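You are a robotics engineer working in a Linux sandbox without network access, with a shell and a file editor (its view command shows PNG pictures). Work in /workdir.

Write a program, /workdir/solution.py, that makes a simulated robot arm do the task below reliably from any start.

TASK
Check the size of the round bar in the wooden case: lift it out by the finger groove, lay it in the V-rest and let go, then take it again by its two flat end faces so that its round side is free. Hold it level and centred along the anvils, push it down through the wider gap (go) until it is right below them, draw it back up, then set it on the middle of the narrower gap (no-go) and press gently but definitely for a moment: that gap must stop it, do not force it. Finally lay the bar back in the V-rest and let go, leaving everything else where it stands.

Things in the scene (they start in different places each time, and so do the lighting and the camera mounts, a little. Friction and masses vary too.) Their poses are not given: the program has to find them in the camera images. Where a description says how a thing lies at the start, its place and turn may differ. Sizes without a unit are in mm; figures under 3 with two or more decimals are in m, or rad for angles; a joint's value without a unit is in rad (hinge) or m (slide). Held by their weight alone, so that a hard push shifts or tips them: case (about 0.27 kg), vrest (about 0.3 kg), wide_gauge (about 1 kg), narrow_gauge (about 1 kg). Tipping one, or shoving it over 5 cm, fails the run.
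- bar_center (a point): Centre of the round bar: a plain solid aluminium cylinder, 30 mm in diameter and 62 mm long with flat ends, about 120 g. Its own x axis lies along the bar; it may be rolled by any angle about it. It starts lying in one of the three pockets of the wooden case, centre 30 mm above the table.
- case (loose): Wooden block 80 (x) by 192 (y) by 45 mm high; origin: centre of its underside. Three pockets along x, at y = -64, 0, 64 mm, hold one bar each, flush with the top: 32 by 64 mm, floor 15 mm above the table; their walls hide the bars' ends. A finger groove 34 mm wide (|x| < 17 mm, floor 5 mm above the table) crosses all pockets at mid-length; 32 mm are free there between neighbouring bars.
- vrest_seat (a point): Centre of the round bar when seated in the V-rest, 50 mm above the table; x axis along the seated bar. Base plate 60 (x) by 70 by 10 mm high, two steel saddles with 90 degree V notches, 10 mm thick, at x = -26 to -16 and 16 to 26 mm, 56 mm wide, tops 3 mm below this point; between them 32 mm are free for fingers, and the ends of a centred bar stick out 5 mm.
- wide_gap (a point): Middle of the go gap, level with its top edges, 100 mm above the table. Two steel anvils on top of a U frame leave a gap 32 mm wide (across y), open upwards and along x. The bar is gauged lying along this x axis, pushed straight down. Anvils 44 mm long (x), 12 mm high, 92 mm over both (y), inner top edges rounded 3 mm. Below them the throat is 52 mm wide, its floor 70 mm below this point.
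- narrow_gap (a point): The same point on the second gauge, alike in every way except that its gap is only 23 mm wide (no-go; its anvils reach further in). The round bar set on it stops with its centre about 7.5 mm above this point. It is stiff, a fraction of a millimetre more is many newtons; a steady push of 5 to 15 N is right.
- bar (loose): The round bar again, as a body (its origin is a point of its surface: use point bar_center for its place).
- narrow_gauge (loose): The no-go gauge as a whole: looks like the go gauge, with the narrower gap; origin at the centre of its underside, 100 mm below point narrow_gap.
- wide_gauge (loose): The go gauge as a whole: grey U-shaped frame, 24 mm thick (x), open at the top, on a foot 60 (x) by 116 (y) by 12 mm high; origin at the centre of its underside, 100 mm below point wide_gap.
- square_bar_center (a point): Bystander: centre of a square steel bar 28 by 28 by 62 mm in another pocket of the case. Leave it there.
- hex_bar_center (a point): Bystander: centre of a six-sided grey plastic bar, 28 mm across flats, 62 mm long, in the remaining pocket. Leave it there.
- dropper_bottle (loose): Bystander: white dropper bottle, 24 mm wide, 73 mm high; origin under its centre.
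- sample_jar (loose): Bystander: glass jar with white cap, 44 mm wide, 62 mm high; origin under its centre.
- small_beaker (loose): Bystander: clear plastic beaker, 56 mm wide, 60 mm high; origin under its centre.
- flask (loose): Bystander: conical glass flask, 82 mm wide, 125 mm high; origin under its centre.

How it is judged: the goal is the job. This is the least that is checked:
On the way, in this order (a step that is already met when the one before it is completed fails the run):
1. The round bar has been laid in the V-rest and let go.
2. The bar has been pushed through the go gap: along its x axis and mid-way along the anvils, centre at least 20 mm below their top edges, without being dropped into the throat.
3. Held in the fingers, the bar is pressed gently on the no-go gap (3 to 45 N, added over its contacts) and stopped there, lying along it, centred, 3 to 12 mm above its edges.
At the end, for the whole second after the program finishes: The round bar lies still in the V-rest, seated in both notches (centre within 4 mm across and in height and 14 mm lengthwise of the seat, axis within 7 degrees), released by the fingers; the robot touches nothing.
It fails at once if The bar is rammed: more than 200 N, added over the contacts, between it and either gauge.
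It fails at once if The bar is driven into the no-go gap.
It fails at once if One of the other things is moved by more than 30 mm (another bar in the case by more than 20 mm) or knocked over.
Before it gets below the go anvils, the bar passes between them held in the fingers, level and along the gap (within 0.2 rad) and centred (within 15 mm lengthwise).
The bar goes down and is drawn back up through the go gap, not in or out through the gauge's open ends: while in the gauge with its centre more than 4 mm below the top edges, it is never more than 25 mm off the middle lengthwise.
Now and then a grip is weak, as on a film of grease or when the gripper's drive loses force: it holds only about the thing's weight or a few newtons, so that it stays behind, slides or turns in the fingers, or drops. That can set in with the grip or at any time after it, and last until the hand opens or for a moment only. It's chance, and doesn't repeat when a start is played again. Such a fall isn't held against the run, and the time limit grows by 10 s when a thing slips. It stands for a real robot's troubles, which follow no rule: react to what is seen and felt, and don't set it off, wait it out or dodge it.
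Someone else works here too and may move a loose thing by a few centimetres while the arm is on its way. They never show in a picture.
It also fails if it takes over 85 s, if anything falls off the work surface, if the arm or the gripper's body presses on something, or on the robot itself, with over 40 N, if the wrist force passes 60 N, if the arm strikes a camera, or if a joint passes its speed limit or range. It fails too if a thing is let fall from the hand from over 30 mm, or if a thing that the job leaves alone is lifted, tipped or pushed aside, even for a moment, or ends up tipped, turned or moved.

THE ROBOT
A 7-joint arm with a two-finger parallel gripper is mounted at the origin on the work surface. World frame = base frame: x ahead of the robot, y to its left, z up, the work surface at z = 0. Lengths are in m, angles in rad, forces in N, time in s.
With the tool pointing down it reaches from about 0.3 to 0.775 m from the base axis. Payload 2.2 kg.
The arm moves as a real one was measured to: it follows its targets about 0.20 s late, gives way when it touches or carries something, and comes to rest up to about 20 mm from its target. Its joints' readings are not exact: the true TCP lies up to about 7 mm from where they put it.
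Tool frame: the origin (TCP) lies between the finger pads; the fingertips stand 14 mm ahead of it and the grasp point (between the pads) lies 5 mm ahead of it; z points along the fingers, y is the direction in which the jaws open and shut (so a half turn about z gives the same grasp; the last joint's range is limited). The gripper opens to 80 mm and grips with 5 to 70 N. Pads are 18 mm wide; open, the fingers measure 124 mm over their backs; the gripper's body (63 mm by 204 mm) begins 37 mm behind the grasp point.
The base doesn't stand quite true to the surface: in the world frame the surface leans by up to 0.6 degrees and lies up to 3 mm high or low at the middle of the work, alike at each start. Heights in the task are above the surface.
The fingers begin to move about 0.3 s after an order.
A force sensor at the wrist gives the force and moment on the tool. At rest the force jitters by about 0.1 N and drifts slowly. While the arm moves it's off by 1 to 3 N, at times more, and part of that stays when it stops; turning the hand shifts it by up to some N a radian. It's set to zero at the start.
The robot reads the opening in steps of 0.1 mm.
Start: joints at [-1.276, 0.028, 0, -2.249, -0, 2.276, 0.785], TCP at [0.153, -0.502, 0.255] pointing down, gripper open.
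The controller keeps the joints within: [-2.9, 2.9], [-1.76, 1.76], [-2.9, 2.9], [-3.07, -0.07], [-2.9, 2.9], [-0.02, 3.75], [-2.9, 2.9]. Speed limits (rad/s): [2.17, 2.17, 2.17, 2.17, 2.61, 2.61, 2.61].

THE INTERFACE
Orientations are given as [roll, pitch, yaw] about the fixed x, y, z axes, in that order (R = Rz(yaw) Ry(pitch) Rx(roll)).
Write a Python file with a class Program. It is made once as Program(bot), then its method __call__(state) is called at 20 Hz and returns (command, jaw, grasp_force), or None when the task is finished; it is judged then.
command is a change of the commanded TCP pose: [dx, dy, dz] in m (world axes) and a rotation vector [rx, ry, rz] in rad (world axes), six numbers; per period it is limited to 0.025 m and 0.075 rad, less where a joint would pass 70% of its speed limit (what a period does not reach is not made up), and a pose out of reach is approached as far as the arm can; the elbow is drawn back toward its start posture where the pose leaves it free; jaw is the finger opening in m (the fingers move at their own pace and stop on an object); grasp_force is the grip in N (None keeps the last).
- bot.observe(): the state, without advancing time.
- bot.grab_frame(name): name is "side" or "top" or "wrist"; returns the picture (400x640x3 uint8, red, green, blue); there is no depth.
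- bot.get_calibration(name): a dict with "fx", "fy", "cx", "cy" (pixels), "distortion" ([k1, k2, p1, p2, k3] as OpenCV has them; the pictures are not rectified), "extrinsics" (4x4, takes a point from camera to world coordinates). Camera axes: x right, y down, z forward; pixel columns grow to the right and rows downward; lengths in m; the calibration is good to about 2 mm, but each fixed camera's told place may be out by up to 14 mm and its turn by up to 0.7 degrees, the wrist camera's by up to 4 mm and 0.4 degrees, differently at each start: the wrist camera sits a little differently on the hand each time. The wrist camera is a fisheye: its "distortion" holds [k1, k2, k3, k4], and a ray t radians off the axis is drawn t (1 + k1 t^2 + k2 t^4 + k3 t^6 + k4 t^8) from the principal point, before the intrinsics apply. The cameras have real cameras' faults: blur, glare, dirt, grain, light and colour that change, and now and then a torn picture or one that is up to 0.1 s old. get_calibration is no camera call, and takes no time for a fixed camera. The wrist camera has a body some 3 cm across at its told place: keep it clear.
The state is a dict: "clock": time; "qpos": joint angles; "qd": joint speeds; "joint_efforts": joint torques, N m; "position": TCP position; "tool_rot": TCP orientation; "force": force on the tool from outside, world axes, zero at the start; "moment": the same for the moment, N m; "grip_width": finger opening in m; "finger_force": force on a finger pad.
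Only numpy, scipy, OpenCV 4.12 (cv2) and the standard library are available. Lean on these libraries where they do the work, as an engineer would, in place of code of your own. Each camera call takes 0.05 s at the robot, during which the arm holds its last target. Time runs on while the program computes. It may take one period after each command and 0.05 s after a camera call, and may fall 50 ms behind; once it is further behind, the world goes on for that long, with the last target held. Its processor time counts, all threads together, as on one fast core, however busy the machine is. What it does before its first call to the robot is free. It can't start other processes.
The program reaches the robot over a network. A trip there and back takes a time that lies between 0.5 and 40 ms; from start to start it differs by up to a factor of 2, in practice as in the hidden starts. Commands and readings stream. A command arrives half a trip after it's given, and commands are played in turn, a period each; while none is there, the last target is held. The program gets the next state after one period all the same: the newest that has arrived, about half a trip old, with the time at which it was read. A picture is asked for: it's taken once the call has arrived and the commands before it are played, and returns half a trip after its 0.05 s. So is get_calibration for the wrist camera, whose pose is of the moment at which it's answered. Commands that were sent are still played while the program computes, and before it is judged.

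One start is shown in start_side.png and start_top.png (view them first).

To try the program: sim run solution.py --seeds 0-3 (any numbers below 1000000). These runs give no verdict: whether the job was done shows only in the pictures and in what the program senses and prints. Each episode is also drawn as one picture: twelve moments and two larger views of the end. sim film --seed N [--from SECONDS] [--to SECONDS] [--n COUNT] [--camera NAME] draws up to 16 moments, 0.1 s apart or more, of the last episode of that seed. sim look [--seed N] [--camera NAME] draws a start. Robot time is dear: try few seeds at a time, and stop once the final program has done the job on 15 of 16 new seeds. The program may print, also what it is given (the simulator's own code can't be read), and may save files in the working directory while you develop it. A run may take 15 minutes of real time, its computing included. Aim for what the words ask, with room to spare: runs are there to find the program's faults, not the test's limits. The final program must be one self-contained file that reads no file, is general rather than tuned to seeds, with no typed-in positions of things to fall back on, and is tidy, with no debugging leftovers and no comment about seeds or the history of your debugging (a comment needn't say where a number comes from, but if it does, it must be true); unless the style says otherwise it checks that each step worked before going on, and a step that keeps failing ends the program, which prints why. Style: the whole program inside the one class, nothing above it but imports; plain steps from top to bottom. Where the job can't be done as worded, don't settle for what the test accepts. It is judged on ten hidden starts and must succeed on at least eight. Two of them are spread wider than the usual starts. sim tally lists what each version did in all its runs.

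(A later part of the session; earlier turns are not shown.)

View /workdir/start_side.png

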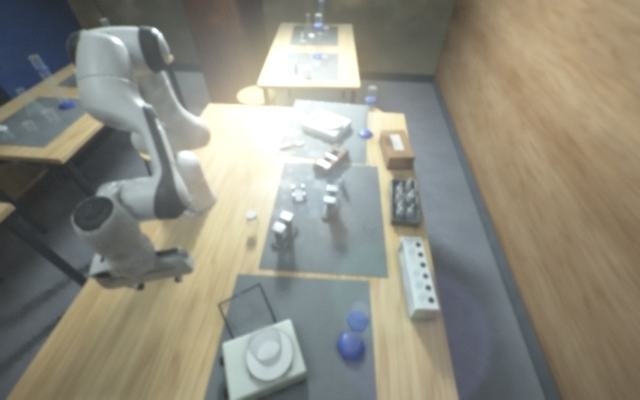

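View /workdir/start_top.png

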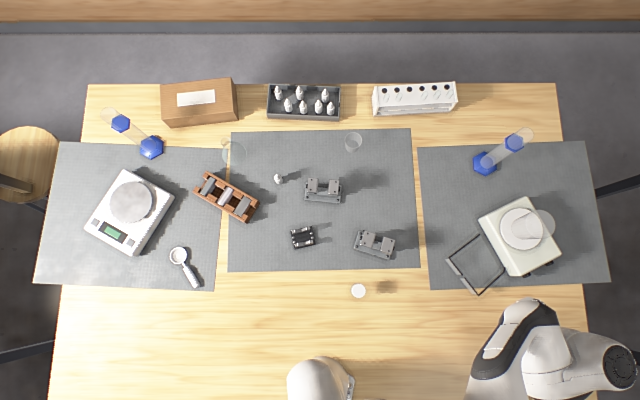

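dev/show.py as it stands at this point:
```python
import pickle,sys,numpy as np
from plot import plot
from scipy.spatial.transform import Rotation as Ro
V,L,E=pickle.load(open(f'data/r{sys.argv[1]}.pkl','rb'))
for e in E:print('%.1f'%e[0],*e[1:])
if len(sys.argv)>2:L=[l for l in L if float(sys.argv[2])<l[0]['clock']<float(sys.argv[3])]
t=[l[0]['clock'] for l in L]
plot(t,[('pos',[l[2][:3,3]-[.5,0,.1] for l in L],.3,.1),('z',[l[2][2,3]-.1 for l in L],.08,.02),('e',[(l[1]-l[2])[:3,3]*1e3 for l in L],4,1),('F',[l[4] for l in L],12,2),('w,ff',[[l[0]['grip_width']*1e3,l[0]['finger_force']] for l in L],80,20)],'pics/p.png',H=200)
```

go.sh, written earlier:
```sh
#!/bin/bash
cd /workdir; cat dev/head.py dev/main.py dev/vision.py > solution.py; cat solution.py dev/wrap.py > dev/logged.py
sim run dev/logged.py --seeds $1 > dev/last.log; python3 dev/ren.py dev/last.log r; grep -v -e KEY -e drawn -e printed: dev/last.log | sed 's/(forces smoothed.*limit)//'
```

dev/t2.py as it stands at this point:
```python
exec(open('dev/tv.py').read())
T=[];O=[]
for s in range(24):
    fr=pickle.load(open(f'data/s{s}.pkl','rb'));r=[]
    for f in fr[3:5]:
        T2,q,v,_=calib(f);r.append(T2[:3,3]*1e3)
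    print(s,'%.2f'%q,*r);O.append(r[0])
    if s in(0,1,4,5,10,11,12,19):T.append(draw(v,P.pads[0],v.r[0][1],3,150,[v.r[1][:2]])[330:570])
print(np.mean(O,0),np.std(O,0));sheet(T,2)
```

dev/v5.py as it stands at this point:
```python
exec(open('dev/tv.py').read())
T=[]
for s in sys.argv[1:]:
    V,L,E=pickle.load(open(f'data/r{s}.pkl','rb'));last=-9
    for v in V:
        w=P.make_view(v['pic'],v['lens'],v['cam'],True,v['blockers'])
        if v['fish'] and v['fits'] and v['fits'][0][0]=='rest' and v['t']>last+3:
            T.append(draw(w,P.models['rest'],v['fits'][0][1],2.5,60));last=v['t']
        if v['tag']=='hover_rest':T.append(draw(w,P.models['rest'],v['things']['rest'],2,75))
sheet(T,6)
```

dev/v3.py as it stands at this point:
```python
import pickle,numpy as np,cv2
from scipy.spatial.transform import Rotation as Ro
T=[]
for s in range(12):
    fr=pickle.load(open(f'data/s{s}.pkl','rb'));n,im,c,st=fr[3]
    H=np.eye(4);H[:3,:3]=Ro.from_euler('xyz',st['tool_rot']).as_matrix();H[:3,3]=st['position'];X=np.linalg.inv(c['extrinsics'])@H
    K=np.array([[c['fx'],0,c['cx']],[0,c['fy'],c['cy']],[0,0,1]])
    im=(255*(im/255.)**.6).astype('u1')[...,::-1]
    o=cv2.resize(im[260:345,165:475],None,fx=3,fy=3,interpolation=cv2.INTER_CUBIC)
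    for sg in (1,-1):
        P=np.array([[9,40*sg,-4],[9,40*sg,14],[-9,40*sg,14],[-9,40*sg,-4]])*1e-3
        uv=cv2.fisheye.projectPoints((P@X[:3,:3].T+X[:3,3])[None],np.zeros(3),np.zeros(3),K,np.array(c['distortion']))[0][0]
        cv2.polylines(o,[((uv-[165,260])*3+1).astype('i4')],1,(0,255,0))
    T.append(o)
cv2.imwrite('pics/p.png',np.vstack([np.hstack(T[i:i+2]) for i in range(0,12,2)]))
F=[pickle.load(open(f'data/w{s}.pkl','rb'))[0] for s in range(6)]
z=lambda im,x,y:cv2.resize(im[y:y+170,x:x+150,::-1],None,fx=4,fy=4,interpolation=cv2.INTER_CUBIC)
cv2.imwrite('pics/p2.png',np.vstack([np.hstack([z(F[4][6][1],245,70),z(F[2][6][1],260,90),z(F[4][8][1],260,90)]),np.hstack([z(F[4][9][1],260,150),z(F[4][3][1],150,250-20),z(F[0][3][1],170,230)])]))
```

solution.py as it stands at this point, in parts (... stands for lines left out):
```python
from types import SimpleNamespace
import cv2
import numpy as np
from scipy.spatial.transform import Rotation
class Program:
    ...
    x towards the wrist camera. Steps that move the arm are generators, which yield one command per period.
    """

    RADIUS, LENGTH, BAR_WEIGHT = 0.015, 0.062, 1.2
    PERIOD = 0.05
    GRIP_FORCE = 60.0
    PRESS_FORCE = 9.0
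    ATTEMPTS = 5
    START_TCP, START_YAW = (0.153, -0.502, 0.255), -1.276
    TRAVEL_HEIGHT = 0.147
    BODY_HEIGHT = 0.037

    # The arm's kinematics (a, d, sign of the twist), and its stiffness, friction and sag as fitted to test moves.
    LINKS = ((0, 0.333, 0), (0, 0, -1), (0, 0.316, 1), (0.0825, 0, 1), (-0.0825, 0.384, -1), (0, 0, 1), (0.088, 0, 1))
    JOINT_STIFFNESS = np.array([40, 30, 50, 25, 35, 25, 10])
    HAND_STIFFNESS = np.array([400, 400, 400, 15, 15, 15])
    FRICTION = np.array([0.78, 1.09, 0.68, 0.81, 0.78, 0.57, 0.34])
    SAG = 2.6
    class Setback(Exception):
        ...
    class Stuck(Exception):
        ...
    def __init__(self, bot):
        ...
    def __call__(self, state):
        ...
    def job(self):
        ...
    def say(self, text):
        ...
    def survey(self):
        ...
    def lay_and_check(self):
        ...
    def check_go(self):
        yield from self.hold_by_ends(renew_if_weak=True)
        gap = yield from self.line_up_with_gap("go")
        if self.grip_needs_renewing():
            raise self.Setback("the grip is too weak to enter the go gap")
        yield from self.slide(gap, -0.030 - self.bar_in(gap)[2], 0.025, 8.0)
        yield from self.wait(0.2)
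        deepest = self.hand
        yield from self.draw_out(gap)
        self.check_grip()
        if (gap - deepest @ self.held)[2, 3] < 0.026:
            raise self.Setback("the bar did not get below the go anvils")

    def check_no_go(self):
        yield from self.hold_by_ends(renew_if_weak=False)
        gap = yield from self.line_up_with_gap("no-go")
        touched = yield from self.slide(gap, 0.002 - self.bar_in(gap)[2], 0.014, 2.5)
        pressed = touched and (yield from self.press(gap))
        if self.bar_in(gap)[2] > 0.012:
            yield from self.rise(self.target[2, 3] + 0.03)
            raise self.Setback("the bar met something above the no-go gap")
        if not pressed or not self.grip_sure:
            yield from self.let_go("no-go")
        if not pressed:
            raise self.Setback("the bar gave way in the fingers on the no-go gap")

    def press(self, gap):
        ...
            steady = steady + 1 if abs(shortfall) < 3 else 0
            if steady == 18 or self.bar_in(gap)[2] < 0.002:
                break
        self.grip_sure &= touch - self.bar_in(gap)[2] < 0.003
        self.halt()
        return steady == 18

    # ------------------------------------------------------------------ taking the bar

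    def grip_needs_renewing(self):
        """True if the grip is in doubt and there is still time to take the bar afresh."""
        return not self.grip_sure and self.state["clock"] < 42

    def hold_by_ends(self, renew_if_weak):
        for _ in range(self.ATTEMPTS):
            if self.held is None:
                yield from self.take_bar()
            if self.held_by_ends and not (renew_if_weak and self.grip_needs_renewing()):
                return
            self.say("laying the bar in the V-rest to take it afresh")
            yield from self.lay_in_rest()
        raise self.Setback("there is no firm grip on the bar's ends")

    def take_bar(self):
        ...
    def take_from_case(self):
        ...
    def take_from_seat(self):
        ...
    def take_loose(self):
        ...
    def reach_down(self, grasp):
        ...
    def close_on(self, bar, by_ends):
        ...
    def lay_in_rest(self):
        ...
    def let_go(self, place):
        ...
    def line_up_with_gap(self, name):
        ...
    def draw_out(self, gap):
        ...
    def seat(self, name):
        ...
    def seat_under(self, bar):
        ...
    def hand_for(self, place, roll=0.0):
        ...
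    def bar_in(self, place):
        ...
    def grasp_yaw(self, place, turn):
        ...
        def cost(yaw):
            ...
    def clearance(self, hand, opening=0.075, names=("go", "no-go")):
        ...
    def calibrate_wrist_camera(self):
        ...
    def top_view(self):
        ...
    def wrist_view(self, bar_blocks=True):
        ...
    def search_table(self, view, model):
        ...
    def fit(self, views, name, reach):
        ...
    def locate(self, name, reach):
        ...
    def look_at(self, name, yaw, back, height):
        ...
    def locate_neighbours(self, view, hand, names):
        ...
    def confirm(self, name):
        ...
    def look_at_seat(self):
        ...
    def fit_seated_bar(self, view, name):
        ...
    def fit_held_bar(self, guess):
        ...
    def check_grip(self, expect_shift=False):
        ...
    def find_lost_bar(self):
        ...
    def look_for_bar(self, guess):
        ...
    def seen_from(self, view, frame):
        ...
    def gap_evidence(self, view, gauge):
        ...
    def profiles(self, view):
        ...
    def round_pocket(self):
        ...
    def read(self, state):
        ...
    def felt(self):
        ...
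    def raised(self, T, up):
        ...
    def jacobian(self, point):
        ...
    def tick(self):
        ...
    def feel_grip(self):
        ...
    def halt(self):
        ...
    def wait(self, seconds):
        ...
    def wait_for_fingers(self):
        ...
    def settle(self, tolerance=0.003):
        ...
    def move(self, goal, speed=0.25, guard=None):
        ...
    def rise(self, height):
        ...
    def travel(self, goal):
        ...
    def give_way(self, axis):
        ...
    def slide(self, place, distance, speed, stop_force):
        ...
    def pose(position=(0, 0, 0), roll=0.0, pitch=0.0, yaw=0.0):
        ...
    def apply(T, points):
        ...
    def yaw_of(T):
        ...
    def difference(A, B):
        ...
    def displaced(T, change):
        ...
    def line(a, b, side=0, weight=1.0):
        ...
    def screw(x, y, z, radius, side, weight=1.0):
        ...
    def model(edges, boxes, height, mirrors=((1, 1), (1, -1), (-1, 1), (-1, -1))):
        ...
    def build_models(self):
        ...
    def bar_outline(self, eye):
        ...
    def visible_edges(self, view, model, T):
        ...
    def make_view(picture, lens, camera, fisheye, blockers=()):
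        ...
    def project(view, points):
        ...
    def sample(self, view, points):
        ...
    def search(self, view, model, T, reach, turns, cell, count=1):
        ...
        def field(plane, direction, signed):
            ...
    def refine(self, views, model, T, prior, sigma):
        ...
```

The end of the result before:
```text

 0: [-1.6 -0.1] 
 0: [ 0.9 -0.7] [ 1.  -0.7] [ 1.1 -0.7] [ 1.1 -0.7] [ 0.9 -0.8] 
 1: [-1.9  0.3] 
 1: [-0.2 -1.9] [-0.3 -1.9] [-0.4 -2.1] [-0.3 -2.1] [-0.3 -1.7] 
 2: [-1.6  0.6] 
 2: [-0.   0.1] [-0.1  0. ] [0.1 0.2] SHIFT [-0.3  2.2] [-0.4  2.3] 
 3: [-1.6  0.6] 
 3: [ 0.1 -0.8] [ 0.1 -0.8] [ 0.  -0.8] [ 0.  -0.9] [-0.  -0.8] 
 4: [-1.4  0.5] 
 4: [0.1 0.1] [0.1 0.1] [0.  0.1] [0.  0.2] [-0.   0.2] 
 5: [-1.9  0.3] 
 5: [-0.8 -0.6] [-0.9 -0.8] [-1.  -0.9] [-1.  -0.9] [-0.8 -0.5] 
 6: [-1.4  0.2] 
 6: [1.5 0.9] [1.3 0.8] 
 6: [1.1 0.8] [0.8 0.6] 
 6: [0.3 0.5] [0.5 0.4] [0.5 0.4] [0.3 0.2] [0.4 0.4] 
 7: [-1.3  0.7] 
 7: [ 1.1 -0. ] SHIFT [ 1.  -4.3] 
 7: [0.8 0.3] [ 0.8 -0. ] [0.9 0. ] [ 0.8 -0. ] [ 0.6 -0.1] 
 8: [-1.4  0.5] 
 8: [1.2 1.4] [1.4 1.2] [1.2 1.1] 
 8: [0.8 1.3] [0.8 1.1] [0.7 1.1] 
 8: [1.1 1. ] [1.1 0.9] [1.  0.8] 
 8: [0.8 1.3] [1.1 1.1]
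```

```bash
cd /workdir; sed -i 's/if shift > (0.002 if self.held_by_ends/if shift > (0.0016 if self.held_by_ends/' dev/main.py; dev/go.sh 8,9,18,21; for s in 8 9 18 21; do echo == $s; python3 dev/show.py $s | grep -e slide -e reach -e seated -e 'gap'; done
```

```text
seed 8: ran (66.93 s, 2.01 s of it while the program computed)
  peaks : {'wrist_N': 8.17, 'joint_speed': 0.53}; upsets: ['vrest was moved 16 mm at 12.7 s']
      0.0 s  done: look over the table
     22.7 s  done: lay the bar in the V-rest
     35.6 s  done: pass the go gap
     43.3 s  setback: the bar gave way in the fingers on the no-go gap
     56.1 s  done: press on the no-go gap
     65.5 s  done: lay the bar back in the V-rest
seed 9: ran (59.19 s, 1.93 s of it while the program computed)
  peaks : {'wrist_N': 7.32, 'joint_speed': 0.46}; upsets: ['vrest was moved 22 mm at 12.6 s']
      0.0 s  done: look over the table
     23.8 s  done: lay the bar in the V-rest
     37.2 s  done: pass the go gap
     47.2 s  done: press on the no-go gap
     57.8 s  done: lay the bar back in the V-rest
seed 18: ran (55.75 s, 1.76 s of it while the program computed)
  peaks : {'wrist_N': 7.38, 'joint_speed': 0.51}; upsets: ['vrest was moved 35 mm at 11.9 s']
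      0.0 s  done: look over the table
     13.1 s  the grip has weakened to 25 N
     23.4 s  done: lay the bar in the V-rest
     36.2 s  done: pass the go gap
     44.5 s  done: press on the no-go gap
     54.4 s  done: lay the bar back in the V-rest
seed 21: ran (55.19 s, 1.76 s of it while the program computed)
  peaks : {'wrist_N': 7.95, 'joint_speed': 0.47}
      0.0 s  done: look over the table
     23.4 s  done: lay the bar in the V-rest
     36.1 s  done: pass the go gap
     44.1 s  done: press on the no-go gap
     53.8 s  done: lay the bar back in the V-rest
4 run
== 8
0.0 gap False -0.022
0.0 gap False 0.033
7.5 reach room 0.2367 {'case'}
18.3 slide to True [ 1.3  0.8 -0.6] Fmax [0.5 0.6 2.3]
22.7 seated rest [ 1.3 -0.6  0. ] 1.0
23.6 reach room 0.0397 {'case', 'rest'}
29.1 gap True 0.382
33.4 slide to False [ -1.    0.3 -29.7] Fmax [0.6 0.8 0.9]
35.5 slide to False [ 1.1 -0.2 21.8] Fmax [0.7 0.5 0.9]
37.9 gap True -0.289
41.9 slide to False [ 0.6 -0.8  5.4] Fmax [0.6 0.5 1.9]
45.2 seated no-go [ 3.   0.5 -0.1] 1.0
46.5 reach room 0.0075 {'no-go', 'go', 'case', 'rest'}
51.2 gap True -0.3
54.7 slide to True [0.2 0.4 6.9] Fmax [0.7 0.8 2.4]
62.4 slide to True [ 0.1 -0.1  1.7] Fmax [0.3 0.5 0.3]
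65.5 seated rest [ 0.8  0.3 -0.1] 0.98
== 9
0.0 gap False -0.038
0.0 gap False 0.012
7.7 reach room 0.0816 {'case'}
19.2 slide to True [ 1.   0.7 -0.3] Fmax [0.5 1.1 2.2]
23.8 seated rest [ 0.7  0.5 -0. ] 1.0
25.3 reach room 0.0051 {'case', 'rest', 'go'}
30.7 gap True 0.28
34.9 slide to False [ -0.9  -0.1 -30.2] Fmax [0.5 0.6 1. ]
37.1 slide to False [ 0.9 -0.8 22.2] Fmax [0.7 0.5 0.7]
41.4 gap True -0.219
45.7 slide to True [-0.  -1.4  5.6] Fmax [0.3 0.8 1.5]
54.4 slide to True [ 0.1 -0.3 -0.3] Fmax [0.6 1.1 1.7]
57.8 seated rest [ 1.6 -0.2  0. ] 0.99
== 18
0.0 gap False -0.032
0.0 gap False 0.022
6.9 reach room 0.1595 {'case'}
18.9 slide to True [ 1.3  0.6 -1.3] Fmax [0.6 0.8 2.5]
23.4 seated rest [ 0.7 -0.1 -0.1] 1.07
24.3 reach room 0.0287 {'go', 'case', 'rest'}
29.7 gap True 0.443
33.9 slide to False [ -0.6   0.9 -30.3] Fmax [0.5 1.  0.6]
36.1 slide to False [ 1.1 -0.5 22.1] Fmax [0.6 0.8 0.4]
38.6 gap True -0.405
43.0 slide to True [-0.   0.   7.5] Fmax [0.7 0.4 2.3]
50.9 slide to True [ 0.4 -0.  -0.1] Fmax [0.8 0.3 2.4]
54.4 seated rest [ 1.8 -0.5 -0.1] 1.13
== 21
0.0 gap False -0.08
0.0 gap False 0.041
7.9 reach room 0.1307 {'case'}
18.9 slide to True [1.  1.6 0. ] Fmax [0.4 1.  1.7]
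23.4 seated rest [ 0.6  0.2 -0.1] 1.0
24.6 reach room 0.0027 {'go', 'no-go', 'rest', 'case'}
30.0 gap True 0.593
33.9 slide to False [ -1.   -0.4 -29.4] Fmax [0.6 0.5 0.8]
36.0 slide to False [ 1.4 -0.3 22.3] Fmax [0.4 0.6 0.5]
38.9 gap True -0.667
42.5 slide to True [0.9 1.  7.1] Fmax [0.5 1.  0.6]
50.4 slide to True [ 0.5  0.6 -0.3] Fmax [0.6 1.6 1.2]
53.8 seated rest [ 1.5  0.  -0.1] 1.05
```

```bash
cd /workdir; python3 - <<'E'
s=open('dev/main.py').read()
a=s.index('        touched = yield from self.slide(gap, 0.002');b=s.index("    # ------------------------------------------------------------------ taking the bar")
s=s[:a]+'''        yield from self.slide(gap, 0.001 - self.bar_in(gap)[2], 0.014, 2.5)
        pressed = yield from self.press(gap)
        self.check_grip()
        if not 0.003 < self.bar_in(gap)[2] < 0.012:
            yield from self.rise(self.target[2, 3] + 0.03)
            raise self.Setback("the bar did not come to rest on the no-go gap")
        if not pressed or self.grip_needs_renewing(62):
            yield from self.let_go("no-go")
        if not pressed:
            raise self.Setback("the bar gave way in the fingers on the no-go gap")

    def press(self, gap):
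        """Press the bar on the gap. True if it bore the force steadily without sinking."""
        self.halt()
        steady, touch = 0, self.bar_in(gap)[2]
        for _ in range(60):
            shortfall = self.PRESS_FORCE - self.felt()[2]
            self.push = np.clip(self.push + 0.15 * shortfall, 0, 2 * self.PRESS_FORCE)
            self.give_way(gap[:3, 1])
            yield from self.tick()
            steady = steady + 1 if abs(shortfall) < 3 else 0
            if steady == 18 or touch - self.bar_in(gap)[2] > 0.005:
                break
        self.halt()
        yield from self.wait(0.15)
        return steady == 18

'''+s[b:]
s=s.replace('''    def grip_needs_renewing(self):
        """True if the grip is in doubt and there is still time to take the bar afresh."""
        return not self.grip_sure and self.state["clock"] < 42
''','''    def grip_needs_renewing(self, latest):
        """True if the grip is in doubt and it is early enough to take the bar afresh."""
        return not self.grip_sure and self.state["clock"] < latest
''').replace("self.grip_needs_renewing()","self.grip_needs_renewing(self.LATEST_REGRIP_IN_REST)").replace("grip_needs_renewing(62)","grip_needs_renewing(self.LATEST_REGRIP_ON_NO_GO)")
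s=s.replace("    ATTEMPTS = 5\n","    ATTEMPTS = 5\n    LATEST_REGRIP_IN_REST, LATEST_REGRIP_ON_NO_GO = 39.0, 62.0\n")
open('dev/main.py','w').write(s)
E
cat > dev/mkdrop.py <<'E'
import pickle,sys
C=dict(transit1="not s.held_by_ends and s.hand[2,3]>.14 and abs(s.rel('rest')[1])<130",
throat="s.held_by_ends and abs(s.rel('go')[1])<5 and abs(s.rel('go')[0])<5 and s.rel('go')[2]<-10",
transit2="s.held_by_ends and s.state['clock']>34 and 90<np.linalg.norm(s.rel('no-go')[:2])<130",
look="s.held_by_ends and abs(s.rel('go')[0])<15 and 45<abs(s.rel('go')[1])<60 and s.rel('go')[2]<47 and np.abs(s.state['qd']).max()<.03",
case="not s.held_by_ends and s.rel('case')[2]>22",
rest="not s.held_by_ends and abs(s.rel('rest')[0])<5 and abs(s.rel('rest')[1])<5 and s.rel('rest')[2]<40",
nogo="s.held_by_ends and abs(s.rel('no-go')[1])<3 and abs(s.rel('no-go')[0])<3 and s.rel('no-go')[2]<22",
transit3="s.held_by_ends and s.state['clock']>44 and 80<np.linalg.norm(s.rel('rest')[:2])<110",
lift="s.held_by_ends and s.hand[2,3]>.125")
D={}
for a in sys.argv[1:]:
    s,c=a.split(':');D['%06d'%(abs(pickle.load(open(f'data/s{s}.pkl','rb'))[0][2]['extrinsics'][0,3])*1e6)]=C[c]
open('dev/drop.py','w').write('DROP=%r\n'%D)
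E
python3 dev/mkdrop.py 10:transit1 11:throat 12:transit2 13:look; dev/go.sh 10-13 dev/drop.py; for s in 10 11 12 13; do echo == $s; python3 dev/show.py $s | grep -e slide -e reach -e seated -e look_for; done
```

```text
seed 10: ran (70.31 s, 1.94 s of it while the program computed)
  peaks : {'wrist_N': 1.8, 'joint_speed': 0.4}
      0.0 s  done: look over the table
    INDUCED DROP 12.4417 [0.489 0.141 0.155]
     12.8 s  the grip has weakened to 4 N
     13.1 s  setback: the bar slipped from the fingers
     25.9 s  setback: the fingers closed to 54.0 mm, which is not the round bar
     40.2 s  setback: the fingers closed to 54.0 mm, which is not the round bar
     54.6 s  setback: the fingers closed to 54.0 mm, which is not the round bar
     69.0 s  setback: the fingers closed to 54.0 mm, which is not the round bar
     69.0 s  stopping: could not lay the bar in the V-rest in 5 attempts
seed 11: stopped at 85.00 s: out of time (85.0 s, 1.97 s of it while the program computed)
  peaks : {'wrist_N': 7.77, 'joint_speed': 0.49}
      0.0 s  done: look over the table
     10.1 s  the grip has weakened to 28 N
     23.0 s  done: lay the bar in the V-rest
    INDUCED DROP 33.75 [ 0.488 -0.384  0.098]
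     34.1 s  the grip has weakened to 0 N
     34.5 s  setback: the bar slipped from the fingers
     53.7 s  done: pass the go gap
     61.4 s  setback: the bar did not come to rest on the no-go gap
     67.9 s  setback: the bar did not come to rest on the no-go gap
     74.3 s  setback: the bar did not come to rest on the no-go gap
     80.7 s  setback: the bar did not come to rest on the no-go gap
seed 12: ran (74.68 s, 1.96 s of it while the program computed)
  peaks : {'wrist_N': 12.46, 'joint_speed': 0.69}
      0.0 s  done: look over the table
     21.9 s  done: lay the bar in the V-rest
     36.2 s  done: pass the go gap
    INDUCED DROP 37.2 [ 0.662 -0.2    0.154]
     37.5 s  the grip has weakened to 0 N
     37.9 s  setback: the bar slipped from the fingers
     52.7 s  setback: the bar is nowhere to be seen outside the case
     58.9 s  setback: the wrist camera does not show the case
     67.4 s  setback: the hand met something on its way
     73.3 s  setback: the wrist camera does not show the case
     73.3 s  stopping: could not press on the no-go gap in 5 attempts
seed 13: ran (68.45 s, 2.49 s of it while the program computed)
  peaks : {'wrist_N': 40.03, 'joint_speed': 0.7}; upsets: ['vrest was moved 32 mm at 12.6 s']
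      0.0 s  done: look over the table
     24.2 s  done: lay the bar in the V-rest
    INDUCED DROP 30.6833 [ 0.465 -0.3    0.162]
     31.1 s  the grip has weakened to 0 N
     31.6 s  setback: the bar slipped from the fingers
     46.0 s  setback: the bar is nowhere to be seen outside the case
     52.6 s  setback: the hand met something on its way
     59.8 s  setback: the case has been moved
     67.0 s  setback: the case has been moved
     67.0 s  stopping: could not pass the go gap in 5 attempts
4 run
== 10
7.4 reach room 0.2026 {'case'}
21.8 look_for [468. 330.  15.] True lost [470. 331.  65.] [(np.float64(0.015), 0.43), (np.float64(0.027), 0.44), (np.float64(0.05), 0.36), (np.float64(0.059), 0.43), (np.float64(0.107), 0.29), (np.float64(0.115), 0.28)]
22.9 reach room 0.1934 {'case'}
36.1 look_for [468. 330.  15.] True lost [470. 332.  65.] [(np.float64(0.015), 0.44), (np.float64(0.027), 0.42), (np.float64(0.051), 0.38), (np.float64(0.06), 0.43), (np.float64(0.107), 0.28), (np.float64(0.115), 0.27)]
37.3 reach room 0.1915 {'case'}
50.5 look_for [468. 330.  15.] True lost [469. 331.  65.] [(np.float64(0.015), 0.43), (np.float64(0.027), 0.43), (np.float64(0.051), 0.37), (np.float64(0.059), 0.43), (np.float64(0.107), 0.29), (np.float64(0.115), 0.27)]
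51.6 reach room 0.1945 {'case'}
64.9 look_for [468. 330.  15.] True lost [469. 331.  65.] [(np.float64(0.015), 0.43), (np.float64(0.028), 0.41), (np.float64(0.051), 0.37), (np.float64(0.06), 0.44), (np.float64(0.107), 0.28), (np.float64(0.115), 0.32)]
66.0 reach room 0.1945 {'case'}
== 11
7.4 reach room 0.1052 {'case'}
18.4 slide to True [ 1.4  1.1 -0.6] Fmax [0.8 0.9 2.3]
23.0 seated rest [ 1.4  0.7 -0. ] 0.86
24.4 reach room 0.0068 {'case', 'rest', 'no-go'}
36.8 seated go [-0.9  4.  -0. ] 0.75
36.9 seated go [-0.8  9.3 -0. ] 0.84
38.2 reach room 0.0046 {'case', 'rest', 'no-go', 'go'}
40.6 slide to False None Fmax [0.4 0.2 0.6]
45.2 slide to False [ 0.9  0.8 22.6] Fmax [0.6 2.2 4.5]
51.3 slide to False [ -1.6  -0.6 -31.2] Fmax [0.7 2.6 1. ]
53.6 slide to False [ 0.6 -1.9 22.5] Fmax [0.7 0.8 0.9]
59.4 slide to True [ 0.9 -3.  16.6] Fmax [0.4 1.6 1.6]
65.6 slide to True [ 0.8 -1.  18.4] Fmax [0.6 2.3 2.3]
72.1 slide to True [ 1.4 -1.3 18.4] Fmax [0.3 1.6 2.4]
78.5 slide to True [ 1.  -0.9 18.7] Fmax [0.4 1.5 2.3]
== 12
7.3 reach room 0.136 {'case'}
17.5 slide to True [0.3 0.4 0.5] Fmax [1.3 0.5 2.2]
21.9 seated rest [-0.2 -0.2 -0.1] 1.23
22.9 reach room 0.0623 {'case', 'rest'}
33.9 slide to False [ -1.4   0.7 -30.3] Fmax [0.7 0.5 0.5]
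36.1 slide to False [ 0.9 -0.5 22.3] Fmax [0.7 0.6 0.5]
47.7 look_for [ 640. -275.   15.] False lost None [(np.float64(0.015), 0.0), (np.float64(0.027), 0.0), (np.float64(0.05), 0.0), (np.float64(0.06), 0.0), (np.float64(0.107), 0.0), (np.float64(0.115), 0.0)]
52.7 look_for [ 295. -398.   15.] False lost None [(np.float64(0.015), 0.0), (np.float64(0.027), 0.0), (np.float64(0.05), 0.0), (np.float64(0.06), 0.0), (np.float64(0.107), 0.0), (np.float64(0.115), 0.0)]
66.6 reach room 0.1694 {'case', 'go', 'rest'}
== 13
7.5 reach room 0.164 {'case'}
19.7 slide to True [ 0.4 -0.1 -0.7] Fmax [0.5 1.  2.5]
24.2 seated rest [-0.4 -0.2  0. ] 1.01
25.4 reach room 0.0029 {'no-go', 'case', 'rest'}
41.0 look_for [ 308. -368.   15.] False lost None [(np.float64(0.015), 0.0), (np.float64(0.027), 0.0), (np.float64(0.05), 0.0), (np.float64(0.06), 0.0), (np.float64(0.107), 0.0), (np.float64(0.115), 0.0)]
46.0 look_for [ 555. -248.   15.] False lost None [(np.float64(0.015), 0.0), (np.float64(0.027), 0.0), (np.float64(0.05), 0.0), (np.float64(0.06), 0.0), (np.float64(0.107), 0.0), (np.float64(0.115), 0.0)]
51.8 reach room 0.204 {'go', 'no-go', 'case', 'rest'}
```

```bash
cd /workdir; cat > dev/v6.py <<'E'
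exec(open('dev/tv.py').read())
T=[]
for s in sys.argv[1:]:
    V,L,E=pickle.load(open(f'data/r{s}.pkl','rb'));k=[i for i,v in enumerate(V) if not v['fish']]
    a,b=[P.make_view(V[i]['pic'],V[i]['lens'],V[i]['cam'],False) for i in k[:2]]
    c=np.log((b.image+b.floor)/(a.image+a.floor));c-=cv2.blur(c,(61,61))
    T+=[V[k[1]]['pic'][...,::-1],np.clip(128+200*c,0,255).astype('u1')[...,::-1],V[k[1]+1]['pic'][...,::-1]]
sheet(T,3,'pics/p2.png')
E
python3 dev/v6.py 10 12 13; python3 dev/show.py 13 30 68 >/dev/null; sim film --seed 11 --from 33 --to 61 --n 16 --camera wrist
```

View /workdir/pics/p2.png

View /workdir/pics/p.png

```text
picture: /workdir/pics/part_1_11.png
```

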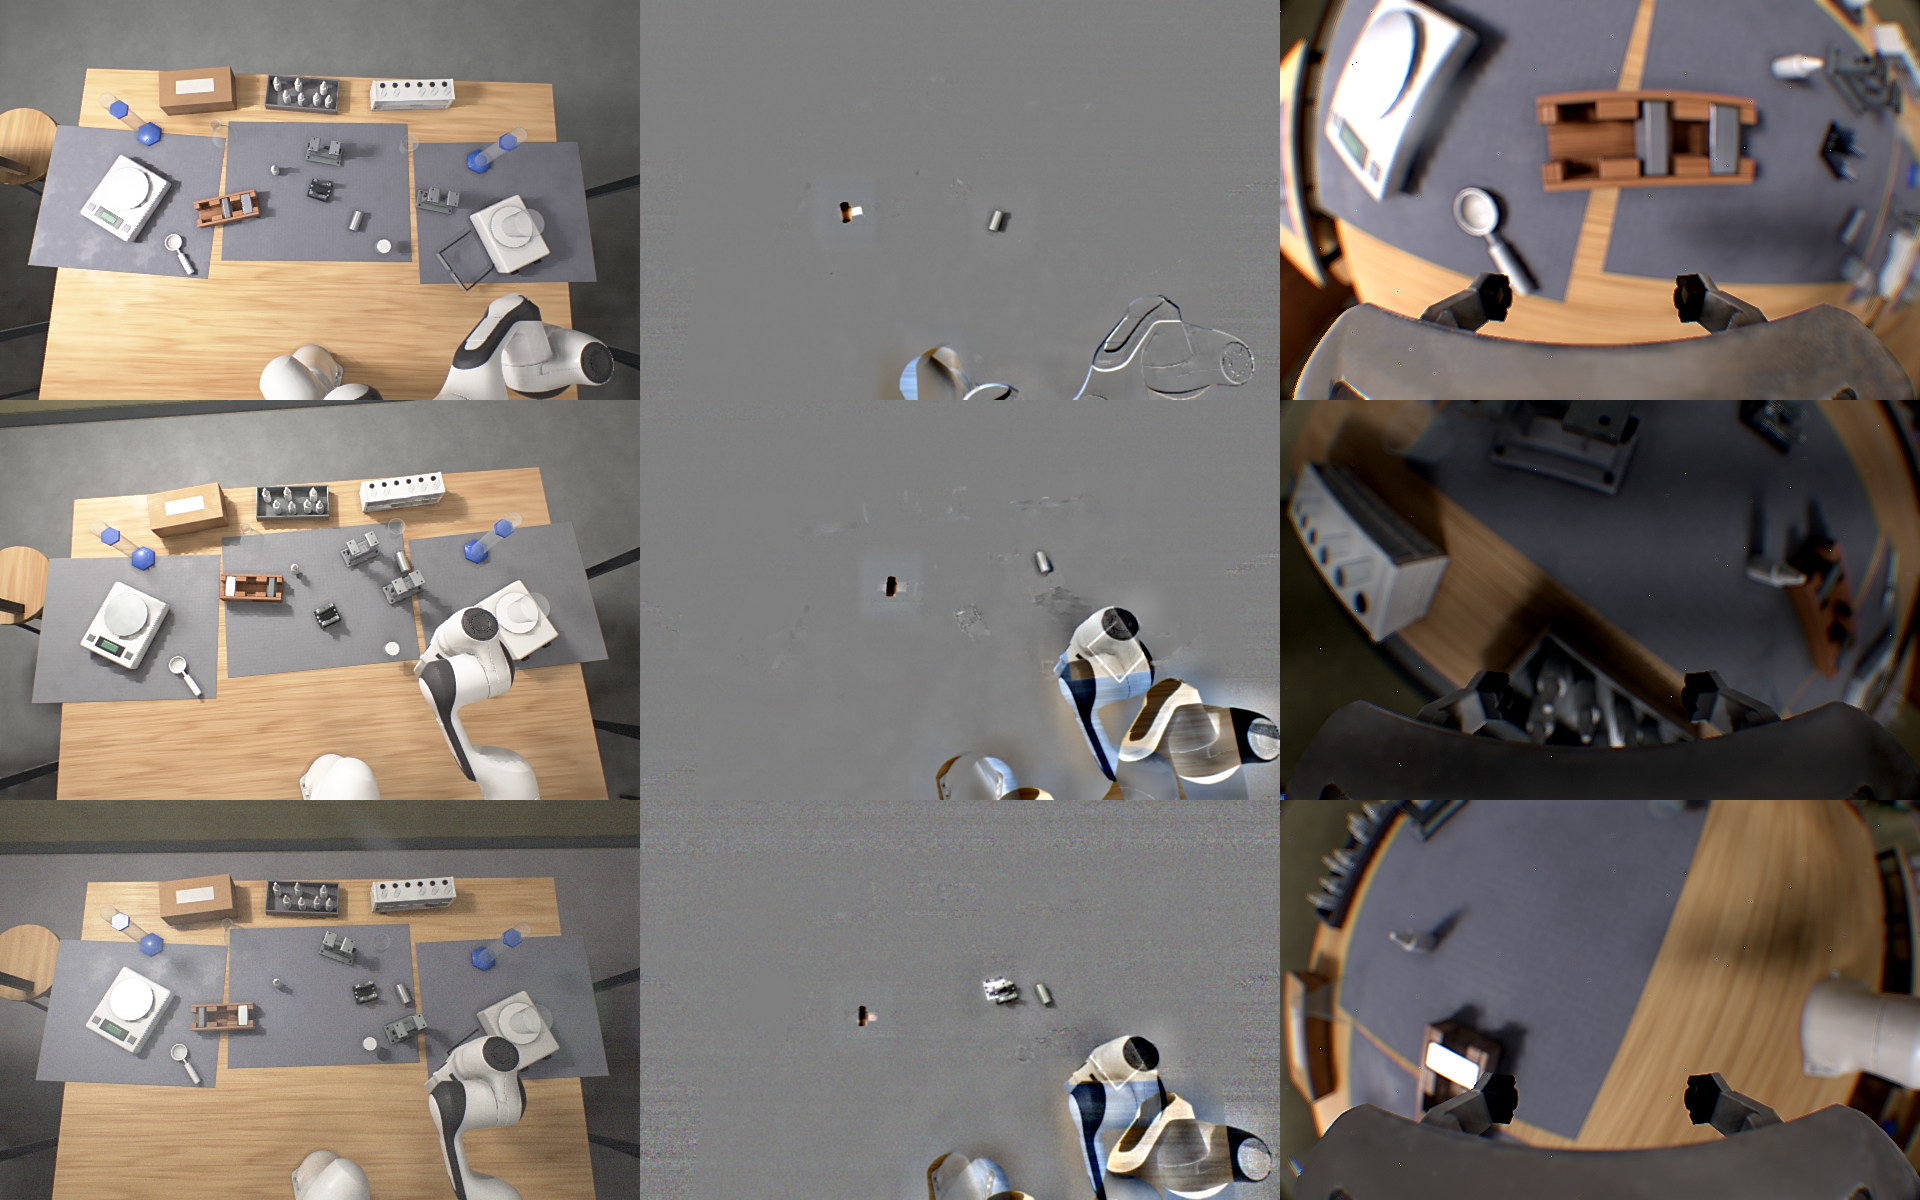

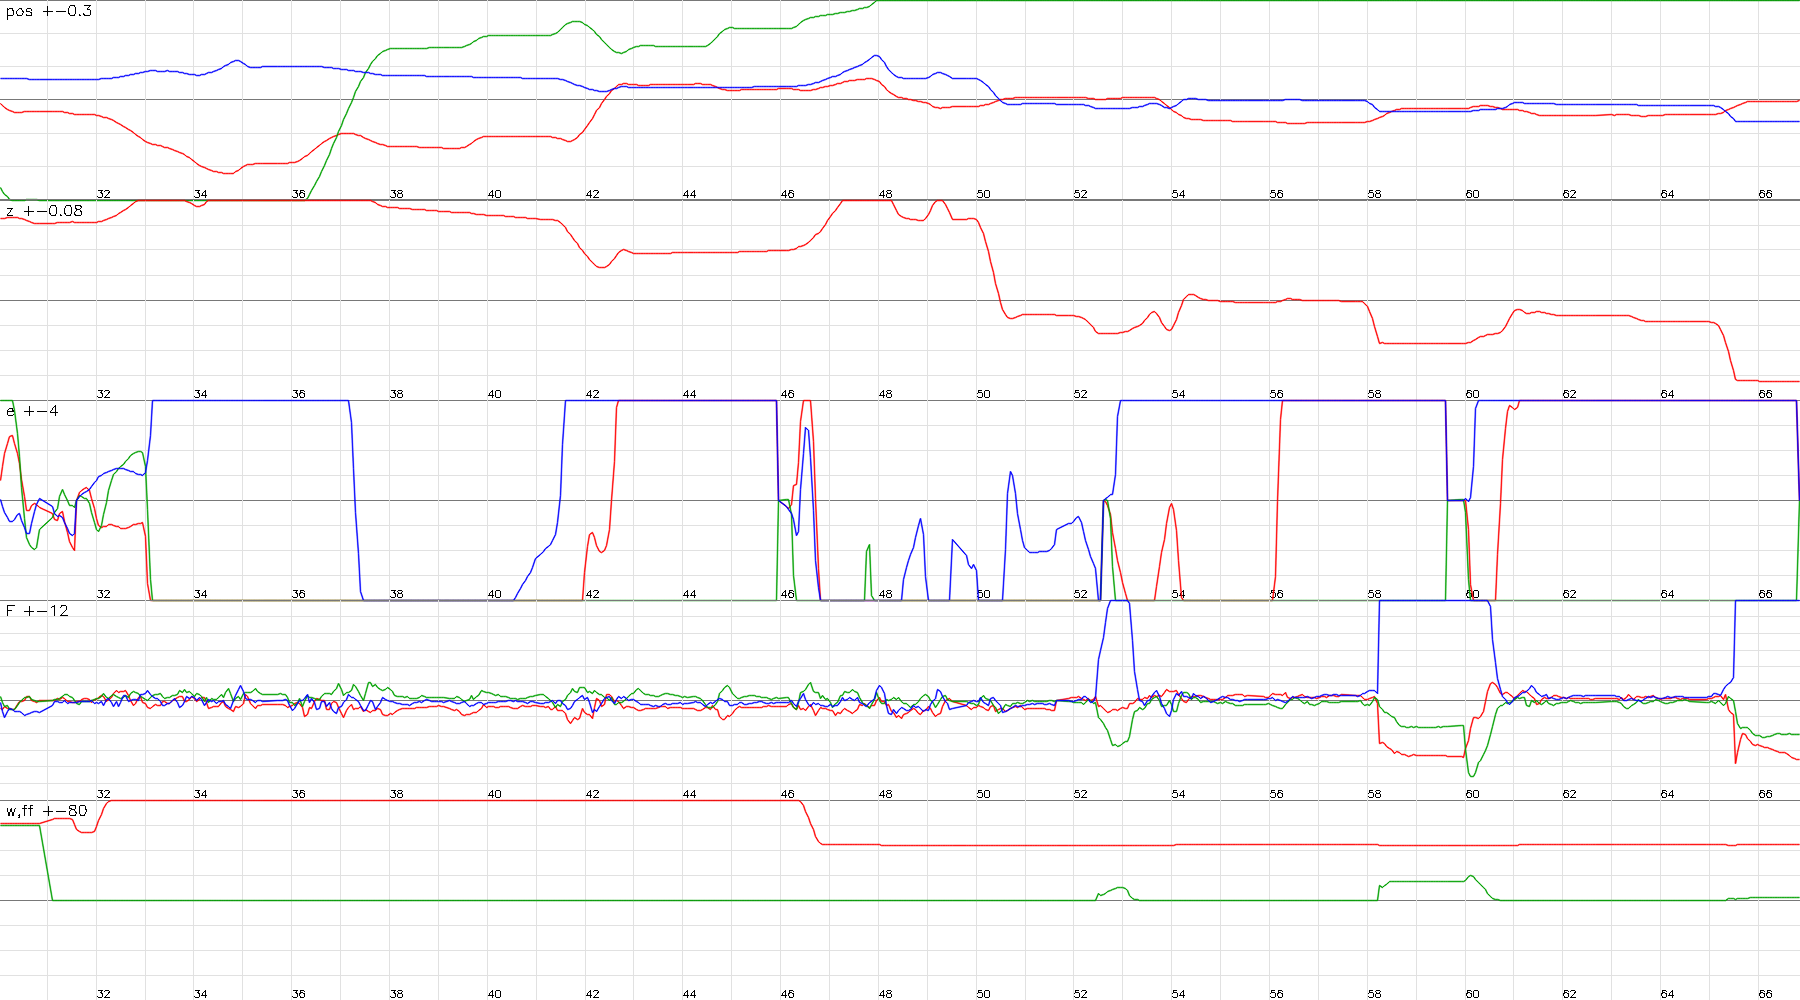

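```bash
cd /workdir; python3 dev/show.py 11 33 62 | awk '$1>33 && $1<62' | grep -v 0.065
```

View /workdir/pics/part_1_11.png

```text
36.7 fit go 0.004 [ 488.9 -384.1  104.4] -1.9 1.21
36.8 seated go [-0.9  4.  -0. ] 0.75
36.9 seated go [-0.8  9.3 -0. ] 0.84
38.2 fit go 0.045 [ 488.2 -382.5  105.3] -1.7 0.93
38.2 reach room 0.0046 {'rest', 'no-go', 'case', 'go'}
40.6 slide to False None Fmax [0.4 0.2 0.6]
45.2 slide to False [ 0.9  0.8 22.6] Fmax [0.6 2.2 4.5]
45.3 grip [-11.3   0.1  -7.1] [ 0.    -0.     1.573] [0.26, 0.61, 0.67, 0.61]
47.1 fit go 0.004 [ 488.7 -389.4  105.1] -1.4 1.18
47.1 gap True 0.329
47.2 grip [-11.3   0.1  -7.1] [ 0.    -0.     1.573] [0.62]
48.6 fit go 0.045 [ 488.2 -388.9  104.6] -1.5 0.75
51.3 slide to False [ -1.6  -0.6 -31.2] Fmax [0.7 2.6 1. ]
53.6 slide to False [ 0.6 -1.9 22.5] Fmax [0.7 0.8 0.9]
53.7 grip [-11.3   0.1  -7.1] [ 0.    -0.     1.573] [0.68]
56.5 fit no-go 0.004 [568.4  34.9 104.5] 12.8 1.32
56.5 gap True -0.218
56.7 grip [-11.3   0.1  -7.1] [ 0.    -0.     1.573] [0.66]
58.2 fit no-go 0.045 [567.3  35.4 104.1] 12.7 0.71
59.4 slide to True [ 0.9 -3.  16.6] Fmax [0.4 1.6 1.6]
60.9 grip [-11.3   0.1  -7.1] [ 0.    -0.     1.573] [0.59]
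```

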